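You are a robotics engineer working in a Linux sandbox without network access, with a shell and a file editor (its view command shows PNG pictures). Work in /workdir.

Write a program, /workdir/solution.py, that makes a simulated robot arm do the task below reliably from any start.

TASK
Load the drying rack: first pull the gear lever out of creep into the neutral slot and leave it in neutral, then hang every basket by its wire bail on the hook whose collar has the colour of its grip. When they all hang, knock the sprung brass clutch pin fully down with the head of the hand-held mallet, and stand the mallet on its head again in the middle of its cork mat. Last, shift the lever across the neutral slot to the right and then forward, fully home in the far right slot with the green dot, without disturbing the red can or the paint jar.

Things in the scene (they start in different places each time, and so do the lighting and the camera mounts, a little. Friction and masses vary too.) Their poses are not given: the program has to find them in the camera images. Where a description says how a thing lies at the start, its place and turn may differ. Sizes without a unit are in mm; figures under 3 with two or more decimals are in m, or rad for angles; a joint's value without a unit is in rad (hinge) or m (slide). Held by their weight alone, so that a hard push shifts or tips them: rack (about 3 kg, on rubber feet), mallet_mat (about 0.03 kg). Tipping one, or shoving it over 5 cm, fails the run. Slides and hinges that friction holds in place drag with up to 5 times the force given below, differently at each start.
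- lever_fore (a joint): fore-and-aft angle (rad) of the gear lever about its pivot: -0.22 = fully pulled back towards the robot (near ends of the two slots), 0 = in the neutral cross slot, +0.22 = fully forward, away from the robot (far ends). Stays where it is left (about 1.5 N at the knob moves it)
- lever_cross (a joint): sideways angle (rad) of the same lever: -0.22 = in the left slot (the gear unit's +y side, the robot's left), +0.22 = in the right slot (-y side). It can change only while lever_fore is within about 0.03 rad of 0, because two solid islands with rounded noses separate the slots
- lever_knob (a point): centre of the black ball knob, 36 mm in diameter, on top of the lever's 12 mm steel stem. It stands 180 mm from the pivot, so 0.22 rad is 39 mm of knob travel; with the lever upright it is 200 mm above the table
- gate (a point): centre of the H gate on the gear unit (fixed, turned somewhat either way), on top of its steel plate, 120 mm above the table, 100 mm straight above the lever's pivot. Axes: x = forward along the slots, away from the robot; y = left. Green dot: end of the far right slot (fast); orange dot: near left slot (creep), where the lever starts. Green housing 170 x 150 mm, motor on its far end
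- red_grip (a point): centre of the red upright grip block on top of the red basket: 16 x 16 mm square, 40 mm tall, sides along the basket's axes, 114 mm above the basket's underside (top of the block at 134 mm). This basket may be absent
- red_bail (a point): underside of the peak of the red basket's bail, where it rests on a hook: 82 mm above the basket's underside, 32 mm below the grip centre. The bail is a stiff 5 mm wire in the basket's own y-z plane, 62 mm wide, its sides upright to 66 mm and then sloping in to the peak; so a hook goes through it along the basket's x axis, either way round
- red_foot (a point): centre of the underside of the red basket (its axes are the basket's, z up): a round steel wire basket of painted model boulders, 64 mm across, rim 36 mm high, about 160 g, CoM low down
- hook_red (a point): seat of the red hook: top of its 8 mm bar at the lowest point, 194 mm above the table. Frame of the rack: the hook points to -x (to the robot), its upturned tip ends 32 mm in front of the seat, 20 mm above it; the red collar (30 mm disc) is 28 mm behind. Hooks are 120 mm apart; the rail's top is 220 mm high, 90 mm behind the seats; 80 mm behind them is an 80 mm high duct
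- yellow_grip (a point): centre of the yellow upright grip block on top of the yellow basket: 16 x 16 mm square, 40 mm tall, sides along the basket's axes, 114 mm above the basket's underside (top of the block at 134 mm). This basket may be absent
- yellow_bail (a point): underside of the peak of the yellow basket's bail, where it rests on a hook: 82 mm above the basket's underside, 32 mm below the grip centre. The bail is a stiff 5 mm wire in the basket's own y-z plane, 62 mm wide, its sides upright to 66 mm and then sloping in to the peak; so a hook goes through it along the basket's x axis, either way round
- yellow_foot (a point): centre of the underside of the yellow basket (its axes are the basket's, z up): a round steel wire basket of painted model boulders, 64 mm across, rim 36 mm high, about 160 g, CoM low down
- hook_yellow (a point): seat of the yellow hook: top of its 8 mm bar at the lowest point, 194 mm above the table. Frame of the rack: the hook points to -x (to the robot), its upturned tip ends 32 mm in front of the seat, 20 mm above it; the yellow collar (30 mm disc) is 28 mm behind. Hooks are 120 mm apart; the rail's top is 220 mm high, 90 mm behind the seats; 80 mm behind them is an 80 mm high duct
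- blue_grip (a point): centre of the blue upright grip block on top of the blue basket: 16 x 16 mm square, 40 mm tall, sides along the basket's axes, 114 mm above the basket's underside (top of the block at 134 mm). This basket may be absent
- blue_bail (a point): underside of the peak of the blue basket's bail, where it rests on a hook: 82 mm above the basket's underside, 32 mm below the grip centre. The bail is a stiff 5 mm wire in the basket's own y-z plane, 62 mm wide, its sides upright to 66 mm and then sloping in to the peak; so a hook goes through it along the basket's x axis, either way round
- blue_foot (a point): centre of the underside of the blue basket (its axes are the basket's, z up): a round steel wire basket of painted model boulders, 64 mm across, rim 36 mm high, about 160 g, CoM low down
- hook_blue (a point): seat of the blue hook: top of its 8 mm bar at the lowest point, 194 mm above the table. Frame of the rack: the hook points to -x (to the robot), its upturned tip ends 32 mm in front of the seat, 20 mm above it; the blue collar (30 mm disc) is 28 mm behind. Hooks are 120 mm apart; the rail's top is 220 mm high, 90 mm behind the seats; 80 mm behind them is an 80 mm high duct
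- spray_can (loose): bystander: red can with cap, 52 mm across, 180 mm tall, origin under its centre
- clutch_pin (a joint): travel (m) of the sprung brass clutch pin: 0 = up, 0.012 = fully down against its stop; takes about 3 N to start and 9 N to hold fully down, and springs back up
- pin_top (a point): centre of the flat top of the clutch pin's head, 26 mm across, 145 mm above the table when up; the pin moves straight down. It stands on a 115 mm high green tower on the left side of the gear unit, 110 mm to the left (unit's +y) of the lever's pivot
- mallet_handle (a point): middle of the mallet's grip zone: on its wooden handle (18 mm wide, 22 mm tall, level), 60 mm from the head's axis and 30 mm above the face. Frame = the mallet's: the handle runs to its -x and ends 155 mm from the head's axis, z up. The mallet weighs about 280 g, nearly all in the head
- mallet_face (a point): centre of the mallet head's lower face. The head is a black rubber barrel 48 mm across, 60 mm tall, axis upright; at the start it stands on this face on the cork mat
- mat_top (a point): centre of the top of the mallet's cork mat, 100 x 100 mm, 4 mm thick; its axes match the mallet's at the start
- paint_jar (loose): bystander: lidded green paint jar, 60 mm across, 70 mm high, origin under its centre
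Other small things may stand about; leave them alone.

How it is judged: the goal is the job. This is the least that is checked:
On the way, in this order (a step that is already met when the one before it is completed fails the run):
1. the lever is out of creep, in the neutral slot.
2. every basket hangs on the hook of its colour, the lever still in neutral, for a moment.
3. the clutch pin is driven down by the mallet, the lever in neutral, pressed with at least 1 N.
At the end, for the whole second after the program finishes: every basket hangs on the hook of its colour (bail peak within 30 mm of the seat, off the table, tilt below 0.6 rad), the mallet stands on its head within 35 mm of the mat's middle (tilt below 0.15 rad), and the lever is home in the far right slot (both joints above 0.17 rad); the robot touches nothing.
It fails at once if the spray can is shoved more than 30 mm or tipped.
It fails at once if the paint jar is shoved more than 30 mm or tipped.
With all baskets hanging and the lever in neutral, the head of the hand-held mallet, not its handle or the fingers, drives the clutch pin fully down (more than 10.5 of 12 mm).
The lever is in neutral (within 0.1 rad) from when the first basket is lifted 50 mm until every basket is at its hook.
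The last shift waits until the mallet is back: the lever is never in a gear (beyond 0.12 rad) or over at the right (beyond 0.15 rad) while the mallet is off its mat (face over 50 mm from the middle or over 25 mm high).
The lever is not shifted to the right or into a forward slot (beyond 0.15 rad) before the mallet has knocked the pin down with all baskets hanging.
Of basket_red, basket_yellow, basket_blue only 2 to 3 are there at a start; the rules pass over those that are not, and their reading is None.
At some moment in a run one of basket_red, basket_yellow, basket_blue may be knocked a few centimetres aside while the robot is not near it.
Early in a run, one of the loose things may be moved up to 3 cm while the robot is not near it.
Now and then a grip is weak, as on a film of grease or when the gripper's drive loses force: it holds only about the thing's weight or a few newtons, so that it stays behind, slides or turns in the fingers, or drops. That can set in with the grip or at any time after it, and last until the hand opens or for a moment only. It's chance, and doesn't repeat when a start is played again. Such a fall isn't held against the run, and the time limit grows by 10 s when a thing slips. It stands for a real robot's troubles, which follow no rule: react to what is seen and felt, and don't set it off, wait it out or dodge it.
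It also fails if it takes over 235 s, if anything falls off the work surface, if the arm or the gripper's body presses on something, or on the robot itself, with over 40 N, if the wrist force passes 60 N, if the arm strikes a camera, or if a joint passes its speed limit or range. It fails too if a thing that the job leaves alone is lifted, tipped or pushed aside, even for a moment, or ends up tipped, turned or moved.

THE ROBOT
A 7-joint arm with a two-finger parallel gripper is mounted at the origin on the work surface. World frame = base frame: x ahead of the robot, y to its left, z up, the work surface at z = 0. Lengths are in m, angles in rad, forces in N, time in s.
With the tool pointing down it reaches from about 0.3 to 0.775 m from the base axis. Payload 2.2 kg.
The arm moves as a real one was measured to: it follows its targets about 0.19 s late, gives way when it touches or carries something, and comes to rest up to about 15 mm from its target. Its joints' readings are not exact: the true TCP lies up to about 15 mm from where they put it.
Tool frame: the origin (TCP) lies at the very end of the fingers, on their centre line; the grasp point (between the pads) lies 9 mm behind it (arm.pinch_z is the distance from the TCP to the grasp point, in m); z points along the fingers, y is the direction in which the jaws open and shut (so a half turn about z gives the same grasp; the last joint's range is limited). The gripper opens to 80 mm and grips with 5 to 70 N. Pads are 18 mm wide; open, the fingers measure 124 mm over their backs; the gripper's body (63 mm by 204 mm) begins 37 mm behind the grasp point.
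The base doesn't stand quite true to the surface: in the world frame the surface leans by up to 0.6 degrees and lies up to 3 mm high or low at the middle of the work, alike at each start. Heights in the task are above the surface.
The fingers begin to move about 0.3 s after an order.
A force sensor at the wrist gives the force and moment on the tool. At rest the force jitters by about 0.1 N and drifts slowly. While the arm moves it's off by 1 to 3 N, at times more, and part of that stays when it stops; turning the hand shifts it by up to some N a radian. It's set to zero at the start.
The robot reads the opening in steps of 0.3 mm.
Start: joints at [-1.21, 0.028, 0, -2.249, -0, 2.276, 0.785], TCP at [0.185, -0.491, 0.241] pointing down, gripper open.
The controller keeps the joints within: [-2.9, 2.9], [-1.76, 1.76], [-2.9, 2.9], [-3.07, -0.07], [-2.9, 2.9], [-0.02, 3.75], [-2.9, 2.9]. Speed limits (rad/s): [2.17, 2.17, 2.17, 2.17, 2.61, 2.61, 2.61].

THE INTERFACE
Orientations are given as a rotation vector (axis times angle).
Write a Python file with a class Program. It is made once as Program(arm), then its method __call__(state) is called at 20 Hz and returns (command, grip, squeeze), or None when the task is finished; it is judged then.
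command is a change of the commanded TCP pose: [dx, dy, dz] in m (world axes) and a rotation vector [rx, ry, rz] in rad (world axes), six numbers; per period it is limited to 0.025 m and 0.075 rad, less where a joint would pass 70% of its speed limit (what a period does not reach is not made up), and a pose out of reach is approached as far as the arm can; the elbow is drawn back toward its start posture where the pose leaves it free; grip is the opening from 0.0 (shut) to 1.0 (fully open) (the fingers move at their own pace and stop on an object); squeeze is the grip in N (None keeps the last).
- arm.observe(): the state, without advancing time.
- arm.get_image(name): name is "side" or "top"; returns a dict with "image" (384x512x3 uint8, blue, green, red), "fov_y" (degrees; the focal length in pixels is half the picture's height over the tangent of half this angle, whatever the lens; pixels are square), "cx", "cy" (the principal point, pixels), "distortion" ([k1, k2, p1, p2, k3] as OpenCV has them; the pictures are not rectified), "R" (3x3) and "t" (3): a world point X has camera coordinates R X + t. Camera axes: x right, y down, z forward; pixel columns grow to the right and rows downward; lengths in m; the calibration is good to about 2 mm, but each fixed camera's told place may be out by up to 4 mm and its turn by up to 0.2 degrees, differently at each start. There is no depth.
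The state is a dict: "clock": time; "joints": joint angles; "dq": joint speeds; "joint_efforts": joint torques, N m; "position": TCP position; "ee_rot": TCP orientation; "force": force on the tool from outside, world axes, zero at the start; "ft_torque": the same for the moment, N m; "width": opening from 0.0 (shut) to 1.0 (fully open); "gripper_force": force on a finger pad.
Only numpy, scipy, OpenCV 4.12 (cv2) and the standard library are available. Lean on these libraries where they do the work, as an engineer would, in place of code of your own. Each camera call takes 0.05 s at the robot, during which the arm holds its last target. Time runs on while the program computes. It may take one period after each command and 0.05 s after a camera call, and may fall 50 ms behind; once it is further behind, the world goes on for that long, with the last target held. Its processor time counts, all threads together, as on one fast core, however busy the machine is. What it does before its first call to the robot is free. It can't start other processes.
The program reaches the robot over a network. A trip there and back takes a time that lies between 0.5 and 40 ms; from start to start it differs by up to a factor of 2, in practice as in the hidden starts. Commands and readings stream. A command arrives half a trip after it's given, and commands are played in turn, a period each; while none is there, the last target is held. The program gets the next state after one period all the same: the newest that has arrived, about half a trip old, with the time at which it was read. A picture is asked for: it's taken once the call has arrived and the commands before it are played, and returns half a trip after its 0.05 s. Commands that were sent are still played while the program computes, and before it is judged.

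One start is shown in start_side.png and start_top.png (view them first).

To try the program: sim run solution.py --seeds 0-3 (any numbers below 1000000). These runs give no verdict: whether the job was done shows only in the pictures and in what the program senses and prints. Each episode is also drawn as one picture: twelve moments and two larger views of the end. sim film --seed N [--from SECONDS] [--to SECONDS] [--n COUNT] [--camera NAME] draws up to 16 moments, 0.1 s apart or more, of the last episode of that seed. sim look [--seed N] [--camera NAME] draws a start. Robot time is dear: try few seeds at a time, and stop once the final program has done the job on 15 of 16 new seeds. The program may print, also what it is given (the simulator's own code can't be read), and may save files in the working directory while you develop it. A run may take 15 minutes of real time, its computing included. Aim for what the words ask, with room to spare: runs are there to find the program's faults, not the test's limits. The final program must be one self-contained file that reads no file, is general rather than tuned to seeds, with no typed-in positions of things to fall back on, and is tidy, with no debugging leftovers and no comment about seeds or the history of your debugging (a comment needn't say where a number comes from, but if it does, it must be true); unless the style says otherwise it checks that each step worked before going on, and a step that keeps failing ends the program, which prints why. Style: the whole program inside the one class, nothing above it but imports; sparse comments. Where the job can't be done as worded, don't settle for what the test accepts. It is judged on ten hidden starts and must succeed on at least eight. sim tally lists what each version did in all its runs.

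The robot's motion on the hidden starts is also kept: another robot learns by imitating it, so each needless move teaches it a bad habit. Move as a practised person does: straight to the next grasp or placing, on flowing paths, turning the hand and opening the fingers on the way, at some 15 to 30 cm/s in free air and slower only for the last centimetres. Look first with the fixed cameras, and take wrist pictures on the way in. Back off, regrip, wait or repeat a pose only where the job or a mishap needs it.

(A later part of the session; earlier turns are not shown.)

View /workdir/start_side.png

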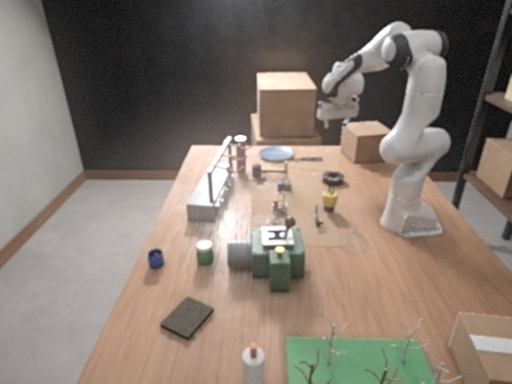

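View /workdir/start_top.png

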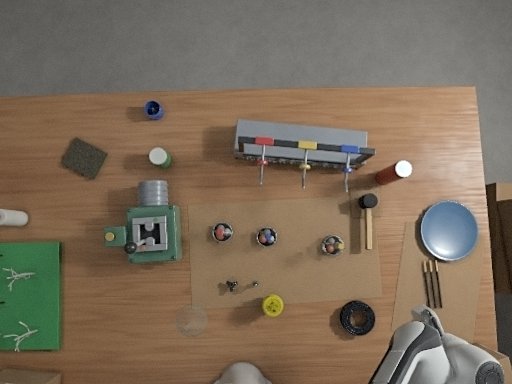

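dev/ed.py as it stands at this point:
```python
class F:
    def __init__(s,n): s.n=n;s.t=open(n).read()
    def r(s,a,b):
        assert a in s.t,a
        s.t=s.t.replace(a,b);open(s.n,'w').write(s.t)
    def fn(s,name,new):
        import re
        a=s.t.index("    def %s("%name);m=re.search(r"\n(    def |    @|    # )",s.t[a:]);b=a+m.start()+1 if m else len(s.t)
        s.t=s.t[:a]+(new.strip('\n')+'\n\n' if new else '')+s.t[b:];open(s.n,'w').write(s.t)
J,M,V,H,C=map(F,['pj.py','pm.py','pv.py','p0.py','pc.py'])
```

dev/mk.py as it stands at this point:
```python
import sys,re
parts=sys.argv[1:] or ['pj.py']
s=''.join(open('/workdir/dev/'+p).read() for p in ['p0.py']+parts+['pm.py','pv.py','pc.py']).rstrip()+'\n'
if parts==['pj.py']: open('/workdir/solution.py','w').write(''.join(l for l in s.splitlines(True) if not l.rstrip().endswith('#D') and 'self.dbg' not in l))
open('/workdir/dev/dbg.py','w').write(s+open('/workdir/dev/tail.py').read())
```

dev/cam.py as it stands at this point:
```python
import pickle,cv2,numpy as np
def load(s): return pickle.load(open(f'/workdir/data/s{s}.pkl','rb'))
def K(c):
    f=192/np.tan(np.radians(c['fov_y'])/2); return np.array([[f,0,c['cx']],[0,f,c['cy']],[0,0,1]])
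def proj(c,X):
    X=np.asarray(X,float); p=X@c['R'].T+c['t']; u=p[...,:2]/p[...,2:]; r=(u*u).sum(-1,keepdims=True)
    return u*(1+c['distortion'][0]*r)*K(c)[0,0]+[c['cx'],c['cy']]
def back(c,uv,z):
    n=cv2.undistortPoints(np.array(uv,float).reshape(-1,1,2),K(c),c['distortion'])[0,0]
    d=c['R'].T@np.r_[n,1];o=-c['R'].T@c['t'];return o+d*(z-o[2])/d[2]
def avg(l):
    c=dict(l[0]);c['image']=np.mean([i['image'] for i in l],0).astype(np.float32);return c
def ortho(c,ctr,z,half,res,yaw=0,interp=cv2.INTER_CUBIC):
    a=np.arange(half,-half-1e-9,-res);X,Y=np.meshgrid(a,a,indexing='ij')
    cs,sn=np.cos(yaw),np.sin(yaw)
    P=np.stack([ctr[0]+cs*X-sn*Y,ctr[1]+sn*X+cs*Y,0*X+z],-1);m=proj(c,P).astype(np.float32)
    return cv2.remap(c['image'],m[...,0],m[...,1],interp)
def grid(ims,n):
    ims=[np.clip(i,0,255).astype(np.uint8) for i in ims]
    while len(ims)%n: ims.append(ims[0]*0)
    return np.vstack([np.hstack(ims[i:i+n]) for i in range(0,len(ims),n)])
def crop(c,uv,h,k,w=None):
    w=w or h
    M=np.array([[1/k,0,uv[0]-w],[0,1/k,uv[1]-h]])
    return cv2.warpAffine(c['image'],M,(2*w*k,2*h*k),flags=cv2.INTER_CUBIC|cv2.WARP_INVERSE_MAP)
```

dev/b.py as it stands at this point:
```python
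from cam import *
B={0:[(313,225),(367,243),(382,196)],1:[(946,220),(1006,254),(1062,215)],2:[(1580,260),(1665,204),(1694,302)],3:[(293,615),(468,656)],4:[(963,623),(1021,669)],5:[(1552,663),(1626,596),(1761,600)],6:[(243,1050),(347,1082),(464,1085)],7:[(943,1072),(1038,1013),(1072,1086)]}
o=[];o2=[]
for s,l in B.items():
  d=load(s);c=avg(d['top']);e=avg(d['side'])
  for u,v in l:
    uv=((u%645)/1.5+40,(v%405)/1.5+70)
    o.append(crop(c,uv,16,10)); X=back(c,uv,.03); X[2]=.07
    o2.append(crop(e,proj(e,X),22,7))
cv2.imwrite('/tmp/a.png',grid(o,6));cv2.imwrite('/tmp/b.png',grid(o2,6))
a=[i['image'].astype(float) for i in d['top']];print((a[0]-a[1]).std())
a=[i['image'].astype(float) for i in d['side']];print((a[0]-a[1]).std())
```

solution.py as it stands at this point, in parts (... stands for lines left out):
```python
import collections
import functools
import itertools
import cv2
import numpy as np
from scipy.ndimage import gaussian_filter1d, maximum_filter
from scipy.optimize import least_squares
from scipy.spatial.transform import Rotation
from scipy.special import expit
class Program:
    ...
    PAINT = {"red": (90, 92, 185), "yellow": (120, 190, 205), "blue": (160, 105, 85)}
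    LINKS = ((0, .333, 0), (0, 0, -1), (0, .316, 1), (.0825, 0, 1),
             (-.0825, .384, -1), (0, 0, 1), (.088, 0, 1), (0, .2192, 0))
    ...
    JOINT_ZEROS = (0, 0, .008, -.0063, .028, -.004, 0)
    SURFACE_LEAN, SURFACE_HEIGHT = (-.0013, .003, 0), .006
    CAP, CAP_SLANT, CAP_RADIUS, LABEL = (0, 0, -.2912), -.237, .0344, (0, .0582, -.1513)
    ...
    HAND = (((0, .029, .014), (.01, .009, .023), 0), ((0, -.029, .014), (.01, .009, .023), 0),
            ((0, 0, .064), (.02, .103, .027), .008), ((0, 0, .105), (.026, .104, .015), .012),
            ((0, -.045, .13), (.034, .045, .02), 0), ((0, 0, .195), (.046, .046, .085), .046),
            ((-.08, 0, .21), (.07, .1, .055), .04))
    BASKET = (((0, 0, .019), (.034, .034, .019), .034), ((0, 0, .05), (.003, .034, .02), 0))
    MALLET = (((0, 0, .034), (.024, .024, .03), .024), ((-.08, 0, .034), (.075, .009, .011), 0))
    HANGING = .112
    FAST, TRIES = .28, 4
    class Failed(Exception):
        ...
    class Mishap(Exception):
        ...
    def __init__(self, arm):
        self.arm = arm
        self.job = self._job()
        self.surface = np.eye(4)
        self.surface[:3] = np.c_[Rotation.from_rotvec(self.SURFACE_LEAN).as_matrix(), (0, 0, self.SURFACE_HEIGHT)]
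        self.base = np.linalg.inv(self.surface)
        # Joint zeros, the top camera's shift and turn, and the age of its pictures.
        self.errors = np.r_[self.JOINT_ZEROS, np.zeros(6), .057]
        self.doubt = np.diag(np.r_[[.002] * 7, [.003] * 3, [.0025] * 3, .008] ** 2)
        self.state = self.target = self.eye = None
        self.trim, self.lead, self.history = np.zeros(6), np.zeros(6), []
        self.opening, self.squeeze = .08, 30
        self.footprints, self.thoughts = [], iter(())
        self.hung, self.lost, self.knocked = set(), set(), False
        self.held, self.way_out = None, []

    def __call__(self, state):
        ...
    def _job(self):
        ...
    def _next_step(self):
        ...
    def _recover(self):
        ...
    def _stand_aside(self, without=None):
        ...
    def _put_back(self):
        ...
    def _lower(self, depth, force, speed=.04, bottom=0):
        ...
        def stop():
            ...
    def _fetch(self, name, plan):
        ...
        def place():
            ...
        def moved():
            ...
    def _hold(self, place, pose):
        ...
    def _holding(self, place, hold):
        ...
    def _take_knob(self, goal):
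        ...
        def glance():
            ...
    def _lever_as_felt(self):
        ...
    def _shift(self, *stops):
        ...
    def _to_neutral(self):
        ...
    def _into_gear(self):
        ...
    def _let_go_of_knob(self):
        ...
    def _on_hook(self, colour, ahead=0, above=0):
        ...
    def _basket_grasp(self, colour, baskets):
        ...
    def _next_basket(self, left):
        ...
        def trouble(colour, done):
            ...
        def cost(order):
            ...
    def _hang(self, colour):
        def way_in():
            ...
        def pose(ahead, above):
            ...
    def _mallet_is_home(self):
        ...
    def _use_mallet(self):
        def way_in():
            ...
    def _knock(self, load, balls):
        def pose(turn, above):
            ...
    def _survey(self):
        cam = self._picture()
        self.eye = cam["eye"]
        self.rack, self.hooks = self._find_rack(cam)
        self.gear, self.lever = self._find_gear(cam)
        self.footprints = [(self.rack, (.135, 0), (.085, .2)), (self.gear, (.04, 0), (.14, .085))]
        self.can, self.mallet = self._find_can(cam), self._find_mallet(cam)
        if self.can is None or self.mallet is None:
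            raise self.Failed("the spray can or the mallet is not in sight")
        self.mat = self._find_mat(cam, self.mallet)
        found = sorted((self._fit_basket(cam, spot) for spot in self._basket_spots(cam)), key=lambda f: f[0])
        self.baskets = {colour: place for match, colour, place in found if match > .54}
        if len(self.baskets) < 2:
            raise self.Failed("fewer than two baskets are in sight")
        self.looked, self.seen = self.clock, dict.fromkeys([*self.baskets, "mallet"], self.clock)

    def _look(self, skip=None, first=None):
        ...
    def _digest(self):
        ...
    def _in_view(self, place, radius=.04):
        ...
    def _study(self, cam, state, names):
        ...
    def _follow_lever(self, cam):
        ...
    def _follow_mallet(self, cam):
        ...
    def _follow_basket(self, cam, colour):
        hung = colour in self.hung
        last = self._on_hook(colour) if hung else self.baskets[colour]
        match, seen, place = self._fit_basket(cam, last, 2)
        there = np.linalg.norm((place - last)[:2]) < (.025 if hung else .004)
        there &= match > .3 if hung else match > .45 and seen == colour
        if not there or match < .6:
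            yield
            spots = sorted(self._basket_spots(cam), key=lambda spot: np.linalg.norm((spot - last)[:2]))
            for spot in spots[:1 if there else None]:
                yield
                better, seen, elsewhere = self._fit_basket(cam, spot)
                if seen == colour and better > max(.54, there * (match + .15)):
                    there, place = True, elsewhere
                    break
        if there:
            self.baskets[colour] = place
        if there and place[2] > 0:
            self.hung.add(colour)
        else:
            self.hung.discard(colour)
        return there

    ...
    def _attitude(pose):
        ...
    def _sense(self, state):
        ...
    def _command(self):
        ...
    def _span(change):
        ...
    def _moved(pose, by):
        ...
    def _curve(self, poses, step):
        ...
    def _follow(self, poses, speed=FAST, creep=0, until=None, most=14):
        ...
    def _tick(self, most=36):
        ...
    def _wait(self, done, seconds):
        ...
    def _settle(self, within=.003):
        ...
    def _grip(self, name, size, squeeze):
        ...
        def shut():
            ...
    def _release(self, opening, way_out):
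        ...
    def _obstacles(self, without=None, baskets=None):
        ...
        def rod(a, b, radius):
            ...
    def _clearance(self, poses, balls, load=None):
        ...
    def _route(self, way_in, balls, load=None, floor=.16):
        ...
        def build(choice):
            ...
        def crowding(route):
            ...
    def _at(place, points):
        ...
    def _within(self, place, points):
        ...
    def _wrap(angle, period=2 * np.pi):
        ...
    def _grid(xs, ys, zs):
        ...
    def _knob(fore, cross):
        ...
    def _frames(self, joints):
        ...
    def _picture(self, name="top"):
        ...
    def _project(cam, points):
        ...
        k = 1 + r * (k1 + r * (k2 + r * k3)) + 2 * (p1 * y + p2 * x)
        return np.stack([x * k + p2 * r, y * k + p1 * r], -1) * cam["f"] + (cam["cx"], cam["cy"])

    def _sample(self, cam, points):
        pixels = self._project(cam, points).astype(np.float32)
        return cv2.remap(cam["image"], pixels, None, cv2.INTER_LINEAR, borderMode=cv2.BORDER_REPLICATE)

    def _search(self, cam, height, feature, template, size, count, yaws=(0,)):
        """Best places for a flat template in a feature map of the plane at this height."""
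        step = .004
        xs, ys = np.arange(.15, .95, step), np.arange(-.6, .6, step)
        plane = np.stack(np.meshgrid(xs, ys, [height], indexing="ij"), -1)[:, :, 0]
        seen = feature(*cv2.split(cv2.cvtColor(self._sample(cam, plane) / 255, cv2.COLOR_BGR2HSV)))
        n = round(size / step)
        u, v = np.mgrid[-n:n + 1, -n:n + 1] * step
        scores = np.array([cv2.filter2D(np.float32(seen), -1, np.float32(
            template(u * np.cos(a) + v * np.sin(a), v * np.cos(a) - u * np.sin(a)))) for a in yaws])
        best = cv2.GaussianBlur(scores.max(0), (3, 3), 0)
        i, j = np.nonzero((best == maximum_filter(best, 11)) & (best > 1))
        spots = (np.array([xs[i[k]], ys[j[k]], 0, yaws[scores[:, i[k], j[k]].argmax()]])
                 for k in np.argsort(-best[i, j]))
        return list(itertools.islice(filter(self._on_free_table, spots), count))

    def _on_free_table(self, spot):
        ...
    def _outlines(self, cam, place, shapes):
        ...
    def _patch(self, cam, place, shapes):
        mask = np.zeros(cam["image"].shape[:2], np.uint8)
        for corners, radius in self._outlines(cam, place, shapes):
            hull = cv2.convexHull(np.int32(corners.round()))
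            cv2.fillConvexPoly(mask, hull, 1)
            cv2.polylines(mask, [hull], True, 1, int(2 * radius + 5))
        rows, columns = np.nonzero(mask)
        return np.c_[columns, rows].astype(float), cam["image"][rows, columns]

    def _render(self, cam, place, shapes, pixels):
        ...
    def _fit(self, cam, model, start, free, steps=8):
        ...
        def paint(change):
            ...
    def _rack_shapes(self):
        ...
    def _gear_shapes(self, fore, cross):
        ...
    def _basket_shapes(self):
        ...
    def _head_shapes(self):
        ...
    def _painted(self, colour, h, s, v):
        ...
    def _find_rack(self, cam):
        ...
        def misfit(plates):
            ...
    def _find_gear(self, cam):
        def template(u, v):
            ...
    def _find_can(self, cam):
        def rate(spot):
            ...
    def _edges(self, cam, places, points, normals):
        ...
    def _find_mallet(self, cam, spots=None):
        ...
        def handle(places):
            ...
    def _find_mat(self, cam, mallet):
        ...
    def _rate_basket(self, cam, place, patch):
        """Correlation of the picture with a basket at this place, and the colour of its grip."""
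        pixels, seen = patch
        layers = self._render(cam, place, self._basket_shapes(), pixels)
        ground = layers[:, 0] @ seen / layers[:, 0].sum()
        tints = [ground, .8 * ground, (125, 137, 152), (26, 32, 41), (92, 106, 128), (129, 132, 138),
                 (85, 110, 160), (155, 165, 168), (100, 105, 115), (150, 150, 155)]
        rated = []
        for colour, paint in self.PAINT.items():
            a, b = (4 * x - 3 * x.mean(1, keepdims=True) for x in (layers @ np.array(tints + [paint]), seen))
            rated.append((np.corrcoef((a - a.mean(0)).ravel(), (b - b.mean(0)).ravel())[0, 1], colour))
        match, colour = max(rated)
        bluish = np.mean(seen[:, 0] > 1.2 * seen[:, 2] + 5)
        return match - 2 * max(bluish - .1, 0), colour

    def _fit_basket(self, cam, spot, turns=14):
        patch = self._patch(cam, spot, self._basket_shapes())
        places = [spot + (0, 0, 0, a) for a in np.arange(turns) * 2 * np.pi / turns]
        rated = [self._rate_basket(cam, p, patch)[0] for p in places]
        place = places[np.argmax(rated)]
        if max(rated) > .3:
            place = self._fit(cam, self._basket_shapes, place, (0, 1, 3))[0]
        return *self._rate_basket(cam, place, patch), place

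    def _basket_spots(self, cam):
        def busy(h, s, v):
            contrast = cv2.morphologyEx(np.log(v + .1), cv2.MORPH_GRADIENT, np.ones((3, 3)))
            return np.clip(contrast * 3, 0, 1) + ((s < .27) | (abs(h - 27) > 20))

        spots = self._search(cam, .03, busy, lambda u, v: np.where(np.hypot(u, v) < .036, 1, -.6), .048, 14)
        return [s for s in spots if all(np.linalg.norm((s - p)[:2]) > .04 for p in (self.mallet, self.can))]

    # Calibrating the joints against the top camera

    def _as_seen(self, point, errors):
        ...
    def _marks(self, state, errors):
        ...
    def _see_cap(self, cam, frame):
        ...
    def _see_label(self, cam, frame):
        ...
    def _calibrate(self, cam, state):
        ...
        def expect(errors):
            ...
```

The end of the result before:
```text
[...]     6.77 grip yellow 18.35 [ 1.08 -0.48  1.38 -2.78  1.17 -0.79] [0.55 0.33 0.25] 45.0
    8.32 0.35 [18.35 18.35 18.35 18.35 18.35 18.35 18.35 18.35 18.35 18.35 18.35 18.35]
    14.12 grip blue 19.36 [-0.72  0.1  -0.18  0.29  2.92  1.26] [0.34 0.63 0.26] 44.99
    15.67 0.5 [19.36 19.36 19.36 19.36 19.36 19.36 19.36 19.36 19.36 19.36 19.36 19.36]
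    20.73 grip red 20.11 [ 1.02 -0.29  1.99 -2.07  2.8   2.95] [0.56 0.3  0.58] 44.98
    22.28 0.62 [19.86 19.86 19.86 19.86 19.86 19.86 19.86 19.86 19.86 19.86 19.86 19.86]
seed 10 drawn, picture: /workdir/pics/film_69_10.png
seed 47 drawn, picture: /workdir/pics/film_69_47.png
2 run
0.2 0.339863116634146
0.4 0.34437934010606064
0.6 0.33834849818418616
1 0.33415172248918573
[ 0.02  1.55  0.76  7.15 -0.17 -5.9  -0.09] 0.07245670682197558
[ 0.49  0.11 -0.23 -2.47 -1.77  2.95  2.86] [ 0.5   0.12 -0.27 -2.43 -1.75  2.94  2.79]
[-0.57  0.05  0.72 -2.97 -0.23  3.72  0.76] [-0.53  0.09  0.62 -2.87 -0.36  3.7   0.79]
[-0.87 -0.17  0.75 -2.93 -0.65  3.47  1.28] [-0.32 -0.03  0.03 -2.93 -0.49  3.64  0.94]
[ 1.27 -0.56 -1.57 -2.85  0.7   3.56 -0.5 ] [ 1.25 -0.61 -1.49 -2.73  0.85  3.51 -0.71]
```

```bash
cd /workdir/dev; export OMP_NUM_THREADS=1; python3 - <<'E'
from ed import *
V.r('''        match, colour = max(rated)
        bluish = np.mean(seen[:, 0] > 1.2 * seen[:, 2] + 5)
        return match - 2 * max(bluish - .1, 0), colour
''','''        return max(rated)
''')
V.r('''        rows, columns = np.nonzero(mask)
''','''        if place[2] == 0:
            for y in self.hooks.values():
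                bar = self._at(self.rack, [(-.028, y, .21), (0, y, .19), (.032, y, .2),
                                           (.032, y - .013, .2), (.032, y + .013, .2)])
                cv2.polylines(mask, [np.int32(self._project(cam, bar) * 16)], False, 0, 2, shift=4)
        columns, rows = cv2.findNonZero(mask)[:, 0].T
''')
V.fn('_fit_basket','''
    def _fit_basket(self, cam, spot, turns=14):
        def best(places):
            return max(((self._rate_basket(cam, p, patch)[0], p) for p in places), key=lambda rated: rated[0])

        patch = self._patch(cam, spot, self._basket_shapes())
        spins = np.outer(np.arange(turns) * 2 * np.pi / turns, (0, 0, 0, 1))
        match, place = best(spot + spins)
        if match > .1 and turns > 2:
            place = best([self._moved(place, by) for by in self._grid(*[(-.005, 0, .005)] * 2, (0,))])[1]
            match, place = best(place + spins)
        if match > .25:
            place = self._fit(cam, self._basket_shapes, place, (0, 1, 3))[0]
        return *self._rate_basket(cam, place, patch), place
''')
V.r('''        rated = []
        for colour, paint in self.PAINT.items():
            a, b = (4 * x - 3 * x.mean(1, keepdims=True) for x in (layers @ np.array(tints + [paint]), seen))
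            rated.append((np.corrcoef((a - a.mean(0)).ravel(), (b - b.mean(0)).ravel())[0, 1], colour))
''','''        weights = 1 - layers[:, :3] @ (.7, .8, .9)

        def pattern(colours):
            vivid = 4 * colours - 3 * colours.mean(1, keepdims=True)
            vivid = (vivid - weights @ vivid / weights.sum()) * np.sqrt(weights)[:, None]
            return vivid.ravel() / (np.linalg.norm(vivid) + 1e-6)

        seen = pattern(seen)
        rated = [(pattern(layers @ np.array(tints + [paint])) @ seen, colour) for colour, paint in self.PAINT.items()]
''')
H.r("self.footprints, self.thoughts = [], iter(())","self.hooks, self.footprints, self.thoughts = {}, [], iter(())")
E
python3 mk.py; cat > t9.py <<'E'
from cam import *
from dbg import Program
import time
class A:
    def get_image(s,n): return s.d[n][1]
o=[]
for s in range(48):
    P=Program(A());P.arm.d=load(s);P.clock=0;P.log=lambda *a:0;t=time.process_time();P._survey();t=time.process_time()-t;c=P._picture()
    B=sorted([(*P._fit_basket(c,x),x,i) for i,x in enumerate(P._basket_spots(c))],key=lambda b:-b[0])
    print(s,'%.2f'%t,*['%.2f%s%d(%.0f)'%(b[0],b[1][0],b[4],np.linalg.norm((b[2]-b[3])[:2])*1e3) for b in B[:4]],end=' | ' if s%2==0 else '\n')
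    o+=[ortho(c,b[2],.03,.06,.0005) for b in B if .48<b[0]<.7]
for s,T in((40,21.35),(9,40.55),(11,35.12),(11,41.82),(21,42.29)):
    P=Program(A());P.arm.d=load(s);P.clock=0;P.log=lambda *a:0;P._survey()
    c=min(load('ik%d'%s)['pics'],key=lambda p:abs(p[0]-T))[2];c['image']=c['image'].astype(np.float32);r=P._find_rack(c)[0];print(s,(r-P.rack)*1e3);P.rack=r
    print([(round(b[0],2),b[1]) for b in [P._fit_basket(c,x) for x in P._basket_spots(c)] if b[0]>.4],[P._fit_basket(c,P._on_hook(k),2)[:2] for k in P.hooks])
    o+=[ortho(c,P._on_hook(k),.13,.09,.00075) for k in P.hooks]
cv2.imwrite('/tmp/a.png',grid(o,8))
E
python3 t9.py
```

View /tmp/a.png

```text
0 0.49 0.88r3(2) 0.88y2(1) 0.86b4(2) 0.52r12(10) | 1 0.49 0.87y2(2) 0.86b1(3) 0.82r3(0) 0.42b8(9)
2 0.44 0.88y4(1) 0.87b3(1) 0.79r2(3) 0.42y0(12) | 3 0.47 0.87y2(2) 0.76r1(5) 0.53r10(5) 0.46r9(11)
4 0.51 0.88y2(3) 0.81b3(1) 0.57r10(6) 0.43y0(11) | 5 0.48 0.89y4(1) 0.85b3(4) 0.78r2(4) 0.49r12(10)
6 0.52 0.87y3(1) 0.84b1(1) 0.81r5(2) 0.54r11(3) | 7 0.51 0.90y4(2) 0.87b1(1) 0.84r3(2) 0.44r9(7)
8 0.48 0.85r4(2) 0.83b1(2) 0.78y3(5) 0.53r10(4) | 9 0.48 0.86b0(2) 0.82r2(2) 0.58r10(5) 0.49y8(7)
10 0.50 0.86b1(1) 0.84y3(3) 0.84r5(2) 0.62y9(11) | 11 0.50 0.88b1(2) 0.88y3(1) 0.57y9(10) 0.45y0(12)
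12 0.49 0.88r2(1) 0.81b0(2) 0.57r10(8) 0.54y11(9) | 13 0.49 0.89y1(1) 0.86r2(2) 0.49r10(2) 0.40r5(0)
14 0.48 0.89b0(1) 0.84y2(3) 0.45b10(6) 0.36b5(9) | 15 0.46 0.87r2(2) 0.86b1(1) 0.47y8(9) 0.44b4(7)
16 0.49 0.86r3(3) 0.81y2(4) 0.59r9(8) 0.52b11(12) | 17 0.48 0.89r2(2) 0.84y3(2) 0.83b0(2) 0.39y9(6)
18 0.48 0.86b1(2) 0.83y4(3) 0.73r3(5) 0.55r9(12) | 19 0.50 0.85b0(2) 0.82r3(2) 0.82y4(3) 0.42y1(13)
20 0.54 0.85r3(1) 0.85b1(3) 0.50r8(1) 0.42y10(11) | 21 0.49 0.86b1(2) 0.85r5(2) 0.75y3(8) 0.43y11(9)
22 0.49 0.87b1(2) 0.86r2(1) 0.82y4(2) 0.54r12(6) | 23 0.46 0.88y2(2) 0.84r0(2) 0.55b11(12) 0.50b10(13)
24 0.50 0.86b1(3) 0.80y2(3) 0.77r4(1) 0.44y0(13) | 25 0.51 0.82r6(3) 0.82b2(2) 0.66y5(1) 0.57r9(9)
26 0.48 0.91r2(2) 0.85b1(2) 0.48r8(10) 0.42y10(12) | 27 0.47 0.85b0(1) 0.84y3(3) 0.77r1(3) 0.50r10(5)
28 0.46 0.87y3(3) 0.84b1(1) 0.49r10(6) 0.45y0(11) | 29 0.49 0.88r3(2) 0.88y0(2) 0.86b1(1) 0.49r9(2)
30 0.48 0.86b1(2) 0.85r3(2) 0.57y12(13) 0.56r9(4) | 31 0.46 0.88y4(2) 0.86b0(1) 0.71r2(1) 0.46r11(6)
32 0.44 0.88b1(2) 0.86y3(2) 0.42y0(11) 0.35y12(11) | 33 0.50 0.87b1(2) 0.86r3(1) 0.52r11(8) 0.50y0(12)
34 0.45 0.86y4(2) 0.84b2(0) 0.51b6(10) 0.50y8(8) | 35 0.49 0.90b1(2) 0.82r2(1) 0.45r9(2) 0.42y12(11)
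36 0.50 0.83b1(0) 0.79y3(4) 0.73r4(4) 0.41y10(12) | 37 0.47 0.87b1(2) 0.87y2(1) 0.78r5(3) 0.46y12(14)
38 0.49 0.80b3(2) 0.69r1(4) 0.51r11(10) 0.46y10(6) | 39 0.49 0.85y4(1) 0.84r1(1) 0.77b3(0) 0.41y0(11)
40 0.49 0.85y3(3) 0.82r6(2) 0.81b2(3) 0.55r10(5) | 41 0.42 0.84r1(2) 0.81y4(3) 0.41b5(7) 0.39y13(11)
42 0.48 0.86y4(1) 0.85b2(2) 0.76r3(4) 0.56r10(12) | 43 0.45 0.88r2(2) 0.86y3(0) 0.82b0(2) 0.54r9(6)
44 0.46 0.89y2(2) 0.87b0(3) 0.81r3(2) 0.56r9(13) | 45 0.44 0.85b2(3) 0.82y3(5) 0.51r9(9) 0.51y12(13)
46 0.47 0.84b2(2) 0.72r5(4) 0.50r10(7) 0.40y9(11) | 47 0.46 0.89y3(1) 0.87b1(3) 0.80r4(3) 0.46y0(9)
Traceback (most recent call last):
  File "/workdir/dev/t9.py", line 14, in <module>
    c=min(load('ik%d'%s)['pics'],key=lambda p:abs(p[0]-T))[2];c['image']=c['image'].astype(np.float32);r=P._find_rack(c)[0];print(s,(r-P.rack)*1e3);P.rack=r
                                                                                                         ~~~~~~~~~~~~^^^
  File "/workdir/dev/dbg.py", line 824, in _find_rack
    raise self.Failed("the rack is not in sight")
dbg.Program.Failed: the rack is not in sight
```

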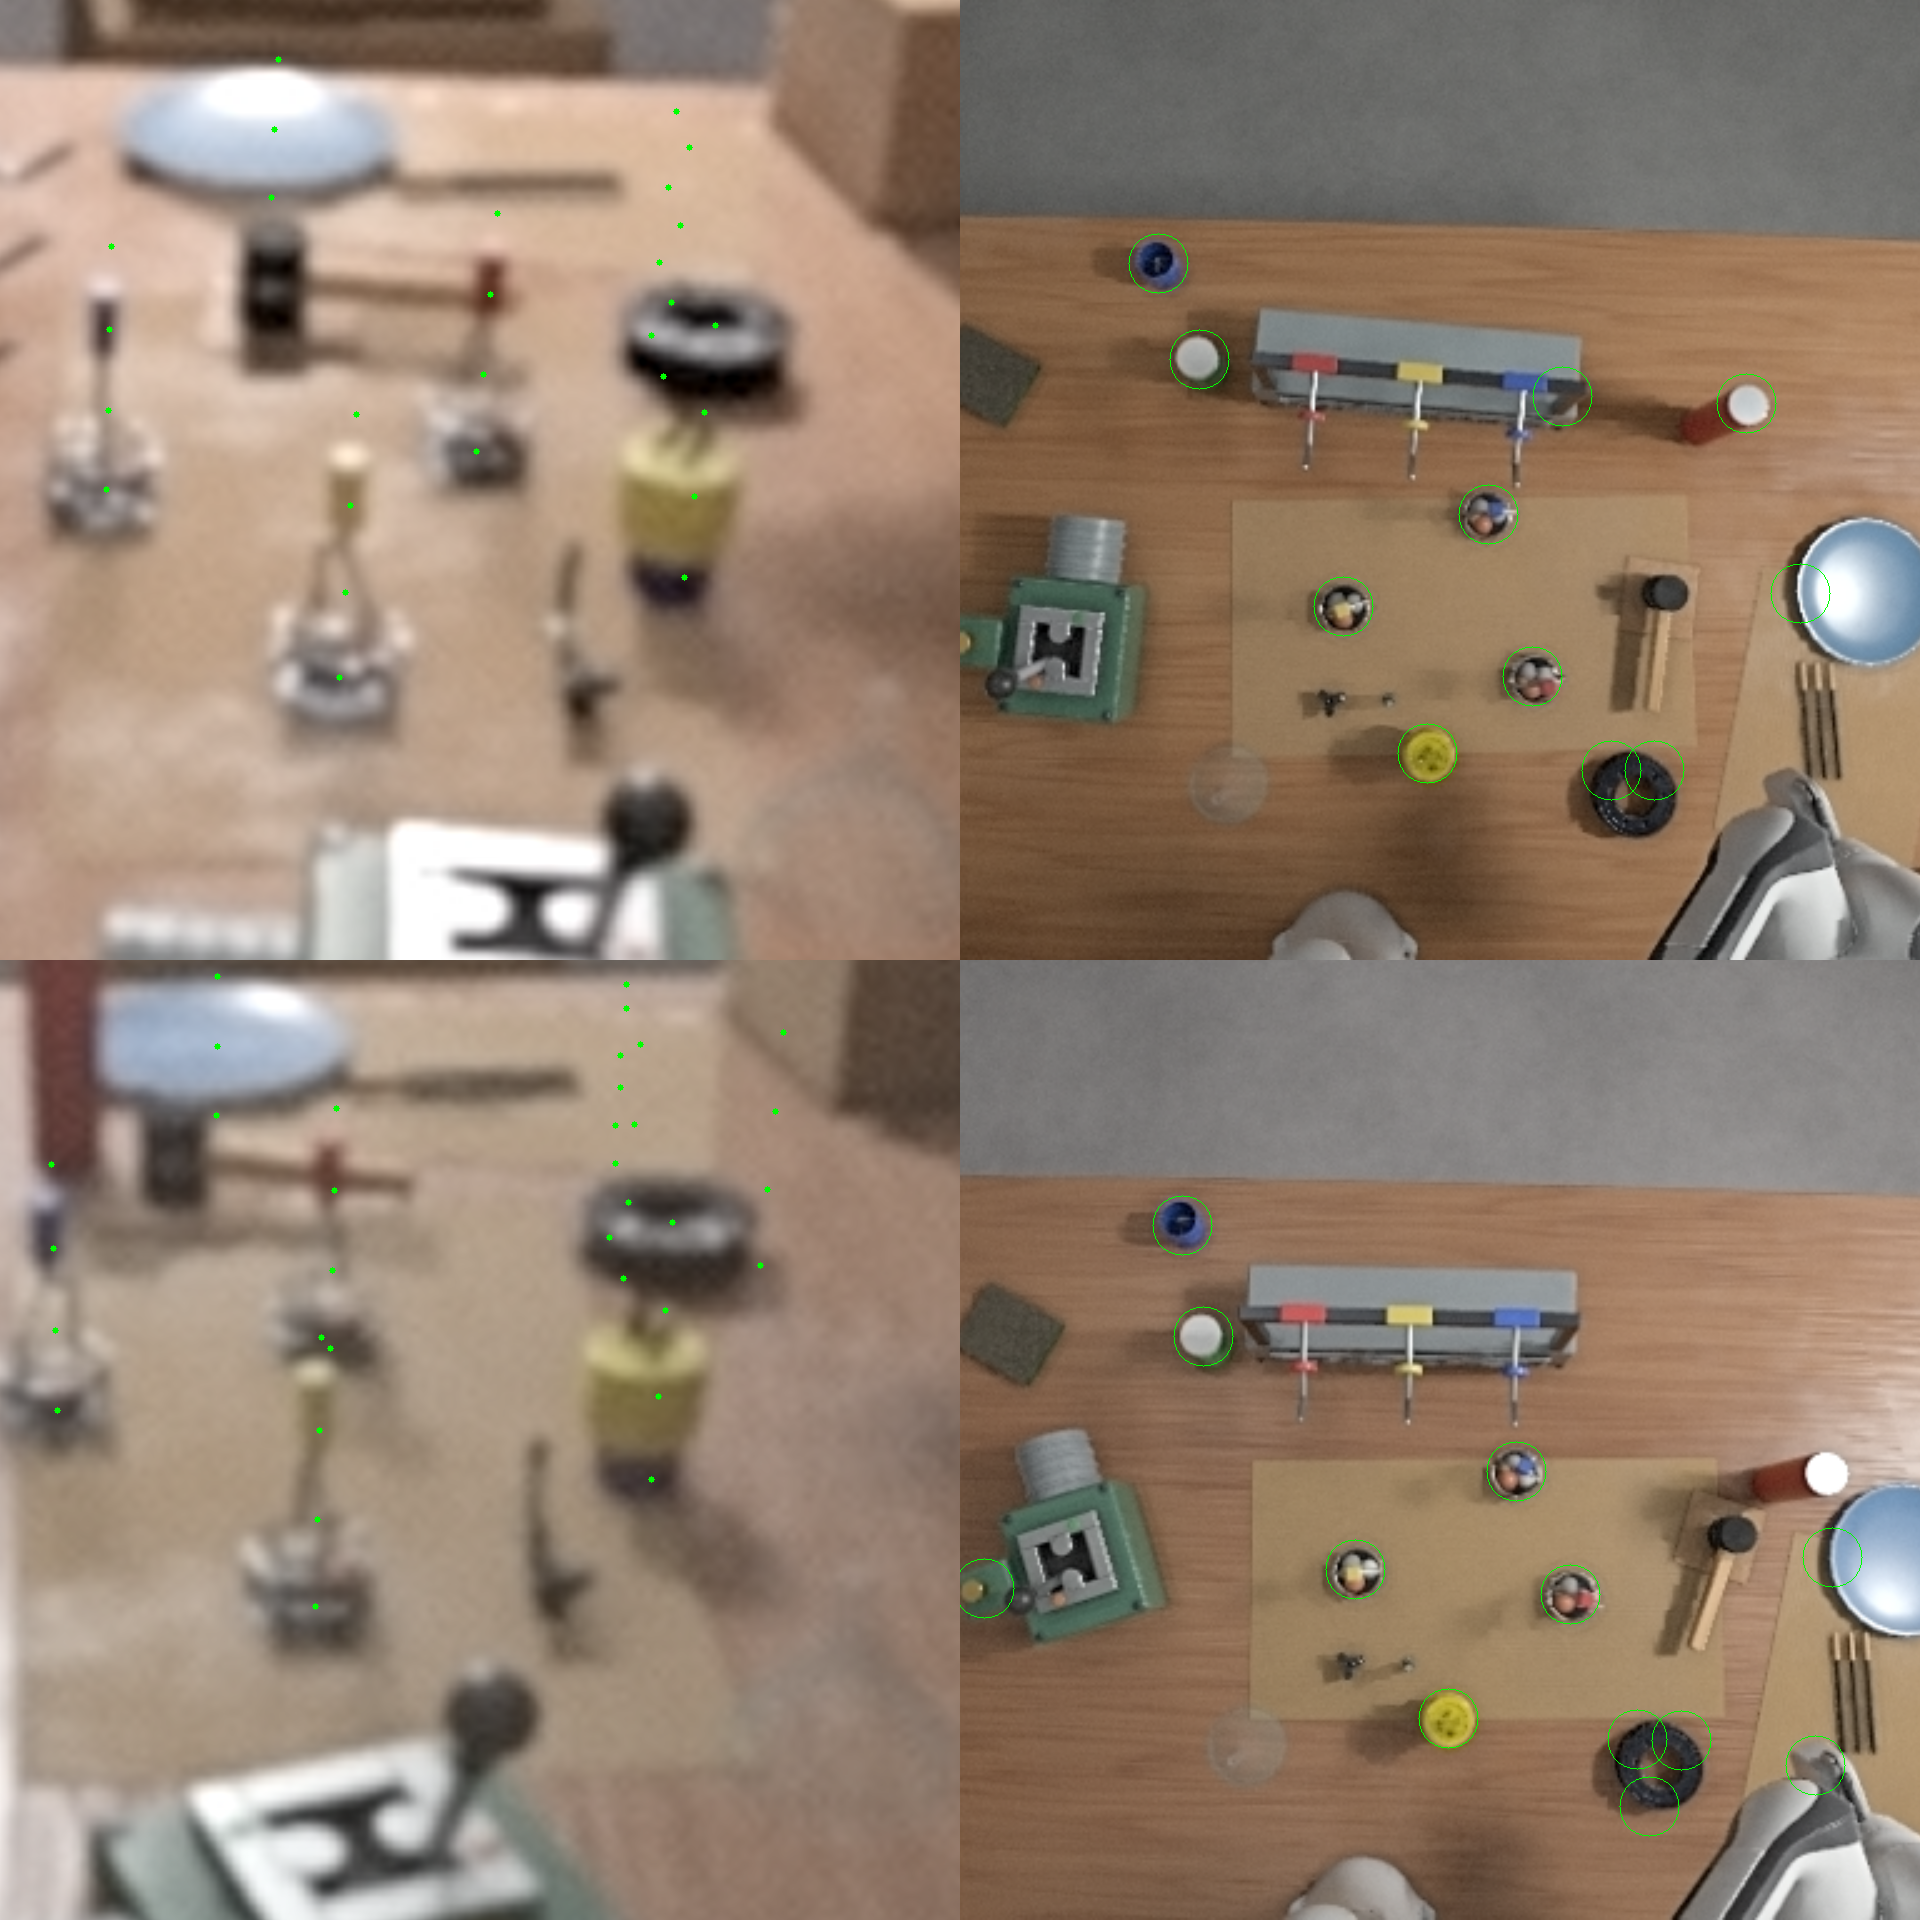

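```bash
cd /workdir/dev; export OMP_NUM_THREADS=1; rm /tmp/a.png; python3 - <<'E'
from ed import *
V.r('''        return *self._rate_basket(cam, place, patch), place
''','''        match, colour = self._rate_basket(cam, place, patch)
        grip = self._hsv(cam, self._at(place, [self._grid(*[(-.005, 0, .005)] * 2, (.134,))]))
        inside = self._hsv(cam, self._at(place, [self._grid(*[np.linspace(-.02, .02, 9)] * 2, (.03,))]))
        flaws = [not self._painted(colour, *grip).any(), np.mean(inside[1] < .25) < .15]
        self.dbg = self._painted(colour, *grip).sum(), np.mean(inside[1] < .25)
        return match - .2 * sum(flaws), colour, place
''')
V.r("feature(*cv2.split(cv2.cvtColor(self._sample(cam, plane) / 255, cv2.COLOR_BGR2HSV)))","feature(*self._hsv(cam, plane))")
V.r("    def _search(",'''    def _hsv(self, cam, points):
        return cv2.split(cv2.cvtColor(self._sample(cam, points) / 255, cv2.COLOR_BGR2HSV))

    def _search(''')
T=F('t9.py');T.r("r=P._find_rack(c)[0];","f=P.footprints;P.footprints=[];r=P._find_rack(c)[0];P.footprints=f;")
T.r("x,i) for","x,i,P.dbg) for");T.r("(%.0f)'","(%d,%.2f)'");T.r("np.linalg.norm((b[2]-b[3])[:2])*1e3","*b[5]")
E
python3 mk.py; python3 t9.py
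```

View /tmp/a.png

```text
0 0.52 0.88r3(9,0.36) 0.88y2(8,0.37) 0.86b4(8,0.48) 0.32r12(0,0.53) | 1 0.55 0.87y2(8,0.52) 0.86b1(6,0.65) 0.82r3(9,0.52) 0.42b8(9,0.22)
2 0.48 0.88y4(7,0.37) 0.87b3(8,0.46) 0.79r2(8,0.51) 0.17r5(0,0.99) | 3 0.48 0.87y2(8,0.31) 0.76r1(8,0.51) 0.33r10(0,0.22) 0.26r9(0,0.75)
4 0.52 0.88y2(8,0.42) 0.81b3(6,0.57) 0.37r10(0,0.22) 0.16y8(0,0.95) | 5 0.49 0.89y4(8,0.44) 0.85b3(7,0.49) 0.78r2(4,0.54) 0.32b6(9,0.21)
6 0.56 0.87y3(9,0.37) 0.84b1(4,0.74) 0.81r5(5,0.44) 0.53b7(9,0.25) | 7 0.52 0.90y4(7,0.52) 0.87b1(9,0.46) 0.84r3(9,0.37) 0.24r9(0,0.41)
8 0.51 0.85r4(9,0.36) 0.83b1(6,0.68) 0.78y3(9,0.52) 0.33r10(0,0.21) | 9 0.50 0.86b0(6,0.56) 0.82r2(9,0.32) 0.38r10(0,0.22) 0.29y8(0,0.99)
10 0.53 0.86b1(3,0.75) 0.84y3(9,0.40) 0.84r5(9,0.23) 0.62y9(9,0.72) | 11 0.54 0.88b1(6,0.73) 0.88y3(9,0.35) 0.57y9(6,0.38) 0.25y10(0,0.99)
12 0.51 0.88r2(9,0.52) 0.81b0(5,0.75) 0.37r10(0,0.36) 0.35b6(9,0.25) | 13 0.51 0.89y1(8,0.38) 0.86r2(9,0.32) 0.38b4(9,0.31) 0.31b0(1,0.31)
14 0.50 0.89b0(7,0.64) 0.84y2(9,0.37) 0.36b5(9,0.28) 0.25b10(0,0.94) | 15 0.48 0.87r2(8,0.31) 0.86b1(2,0.63) 0.44b4(9,0.31) 0.27y8(0,0.96)
16 0.50 0.86r3(9,0.47) 0.81y2(9,0.47) 0.52b11(9,0.20) 0.39r9(0,0.20) | 17 0.50 0.89r2(9,0.38) 0.84y3(9,0.42) 0.83b0(6,0.59) 0.36b6(9,0.35)
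18 0.49 0.86b1(8,0.58) 0.83y4(9,0.41) 0.73r3(5,0.58) 0.36b6(9,0.30) | 19 0.51 0.85b0(3,0.79) 0.82r3(9,0.28) 0.82y4(9,0.46) 0.22y1(0,0.35)
20 0.56 0.85r3(9,0.33) 0.85b1(2,0.65) 0.30r8(0,0.37) 0.22y10(0,0.96) | 21 0.51 0.86b1(3,0.72) 0.85r5(9,0.40) 0.75y3(9,0.47) 0.23y11(0,0.90)
22 0.52 0.87b1(8,0.64) 0.86r2(9,0.44) 0.82y4(8,0.35) 0.51b10(9,0.25) | 23 0.47 0.88y2(7,0.43) 0.84r0(9,0.56) 0.55b11(9,0.64) 0.50b10(9,0.25)
24 0.49 0.86b1(5,0.62) 0.80y2(9,0.48) 0.77r4(9,0.26) 0.24y0(0,0.16) | 25 0.51 0.82r6(9,0.17) 0.66y5(3,0.36) 0.62b2(0,0.65) 0.39b4(9,0.31)
26 0.51 0.91r2(9,0.35) 0.85b1(6,0.53) 0.28r8(0,0.30) 0.22y10(0,0.77) | 27 0.51 0.85b0(7,0.58) 0.84y3(7,0.27) 0.77r1(7,0.54) 0.45b5(6,0.35)
28 0.48 0.87y3(8,0.46) 0.84b1(8,0.58) 0.39b5(9,0.35) 0.11r7(0,0.99) | 29 0.53 0.88r3(9,0.37) 0.88y0(9,0.57) 0.86b1(8,0.63) 0.29r9(0,0.47)
30 0.52 0.86b1(6,0.48) 0.85r3(9,0.26) 0.39b5(9,0.23) 0.37y12(0,0.57) | 31 0.48 0.88y4(9,0.33) 0.86b0(7,0.63) 0.71r2(9,0.48) 0.26r11(0,0.43)
32 0.48 0.88b1(8,0.58) 0.86y3(9,0.41) 0.22y0(0,0.16) 0.15y12(0,0.94) | 33 0.55 0.87b1(6,0.72) 0.86r3(9,0.35) 0.38b5(9,0.30) 0.32r11(0,0.26)
34 0.51 0.86y4(9,0.19) 0.84b2(4,0.54) 0.51b6(9,0.32) 0.50y8(1,0.77) | 35 0.55 0.90b1(4,0.53) 0.82r2(9,0.30) 0.25r9(0,0.56) 0.22y12(0,0.77)
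36 0.54 0.83b1(8,0.74) 0.79y3(9,0.48) 0.73r4(7,0.48) 0.21y10(0,0.98) | 37 0.50 0.87b1(6,0.57) 0.87y2(7,0.26) 0.78r5(9,0.19) 0.45b6(9,0.25)
38 0.51 0.80b3(2,0.64) 0.69r1(3,0.69) 0.36b5(9,0.31) 0.31r11(0,0.52) | 39 0.55 0.85y4(7,0.21) 0.84r1(9,0.27) 0.77b3(4,0.64) 0.21y0(0,0.16)
40 0.56 0.85y3(9,0.32) 0.82r6(9,0.27) 0.81b2(4,0.59) 0.45b7(9,0.31) | 41 0.49 0.84r1(9,0.42) 0.61y4(9,0.15) 0.21b5(0,0.78) 0.19y13(0,0.93)
42 0.55 0.86y4(8,0.37) 0.85b2(2,0.63) 0.76r3(7,0.43) 0.40b6(9,0.35) | 43 0.51 0.88r2(9,0.48) 0.86y3(8,0.27) 0.82b0(4,0.70) 0.20y10(0,0.94)
44 0.53 0.89y2(9,0.44) 0.87b0(5,0.60) 0.81r3(9,0.32) 0.36r9(0,0.20) | 45 0.50 0.85b2(8,0.63) 0.82y3(9,0.49) 0.50b7(9,0.23) 0.31r9(0,0.42)
46 0.53 0.84b2(7,0.59) 0.72r5(5,0.41) 0.30r10(0,0.25) 0.20y9(0,0.98) | 47 0.50 0.89y3(6,0.44) 0.87b1(8,0.49) 0.80r4(9,0.40) 0.35b6(9,0.32)
40 [-0.    0.01  0.    0.15]
[(np.float64(0.75), 'blue'), (np.float64(0.54), 'yellow'), (np.float64(0.81), 'red'), (np.float64(0.44), 'blue')] [(np.float64(-0.35516701272596185), 'blue'), (np.float64(0.2048585697061216), 'yellow'), (np.float64(-0.18383418871342747), 'blue')]
9 [-0.27  0.2   0.   -0.77]
[(np.float64(0.72), 'red')] [(np.float64(0.4849522613029495), 'blue'), (np.float64(-0.004858922778093466), 'blue'), (np.float64(0.7555462567764528), 'red')]
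11 [ 10.13  24.19   0.   -73.6 ]
[(np.float64(0.83), 'yellow'), (np.float64(0.59), 'yellow')] [(np.float64(0.41386726400508483), 'blue'), (np.float64(-0.32911876302200455), 'blue'), (np.float64(-0.12976136439064562), 'blue')]
11 [  5.04   2.99   0.   -13.93]
[(np.float64(0.86), 'yellow'), (np.float64(0.59), 'yellow')] [(np.float64(-0.08239322074946544), 'blue'), (np.float64(-0.24685016726058043), 'blue'), (np.float64(-0.194660508478181), 'blue')]
21 [-0.02 -0.03  0.    0.65]
[(np.float64(0.86), 'blue'), (np.float64(0.76), 'yellow')] [(np.float64(-0.2200351387624964), 'blue'), (np.float64(-0.04070091492601907), 'blue'), (np.float64(0.4879725538190238), 'red')]
```

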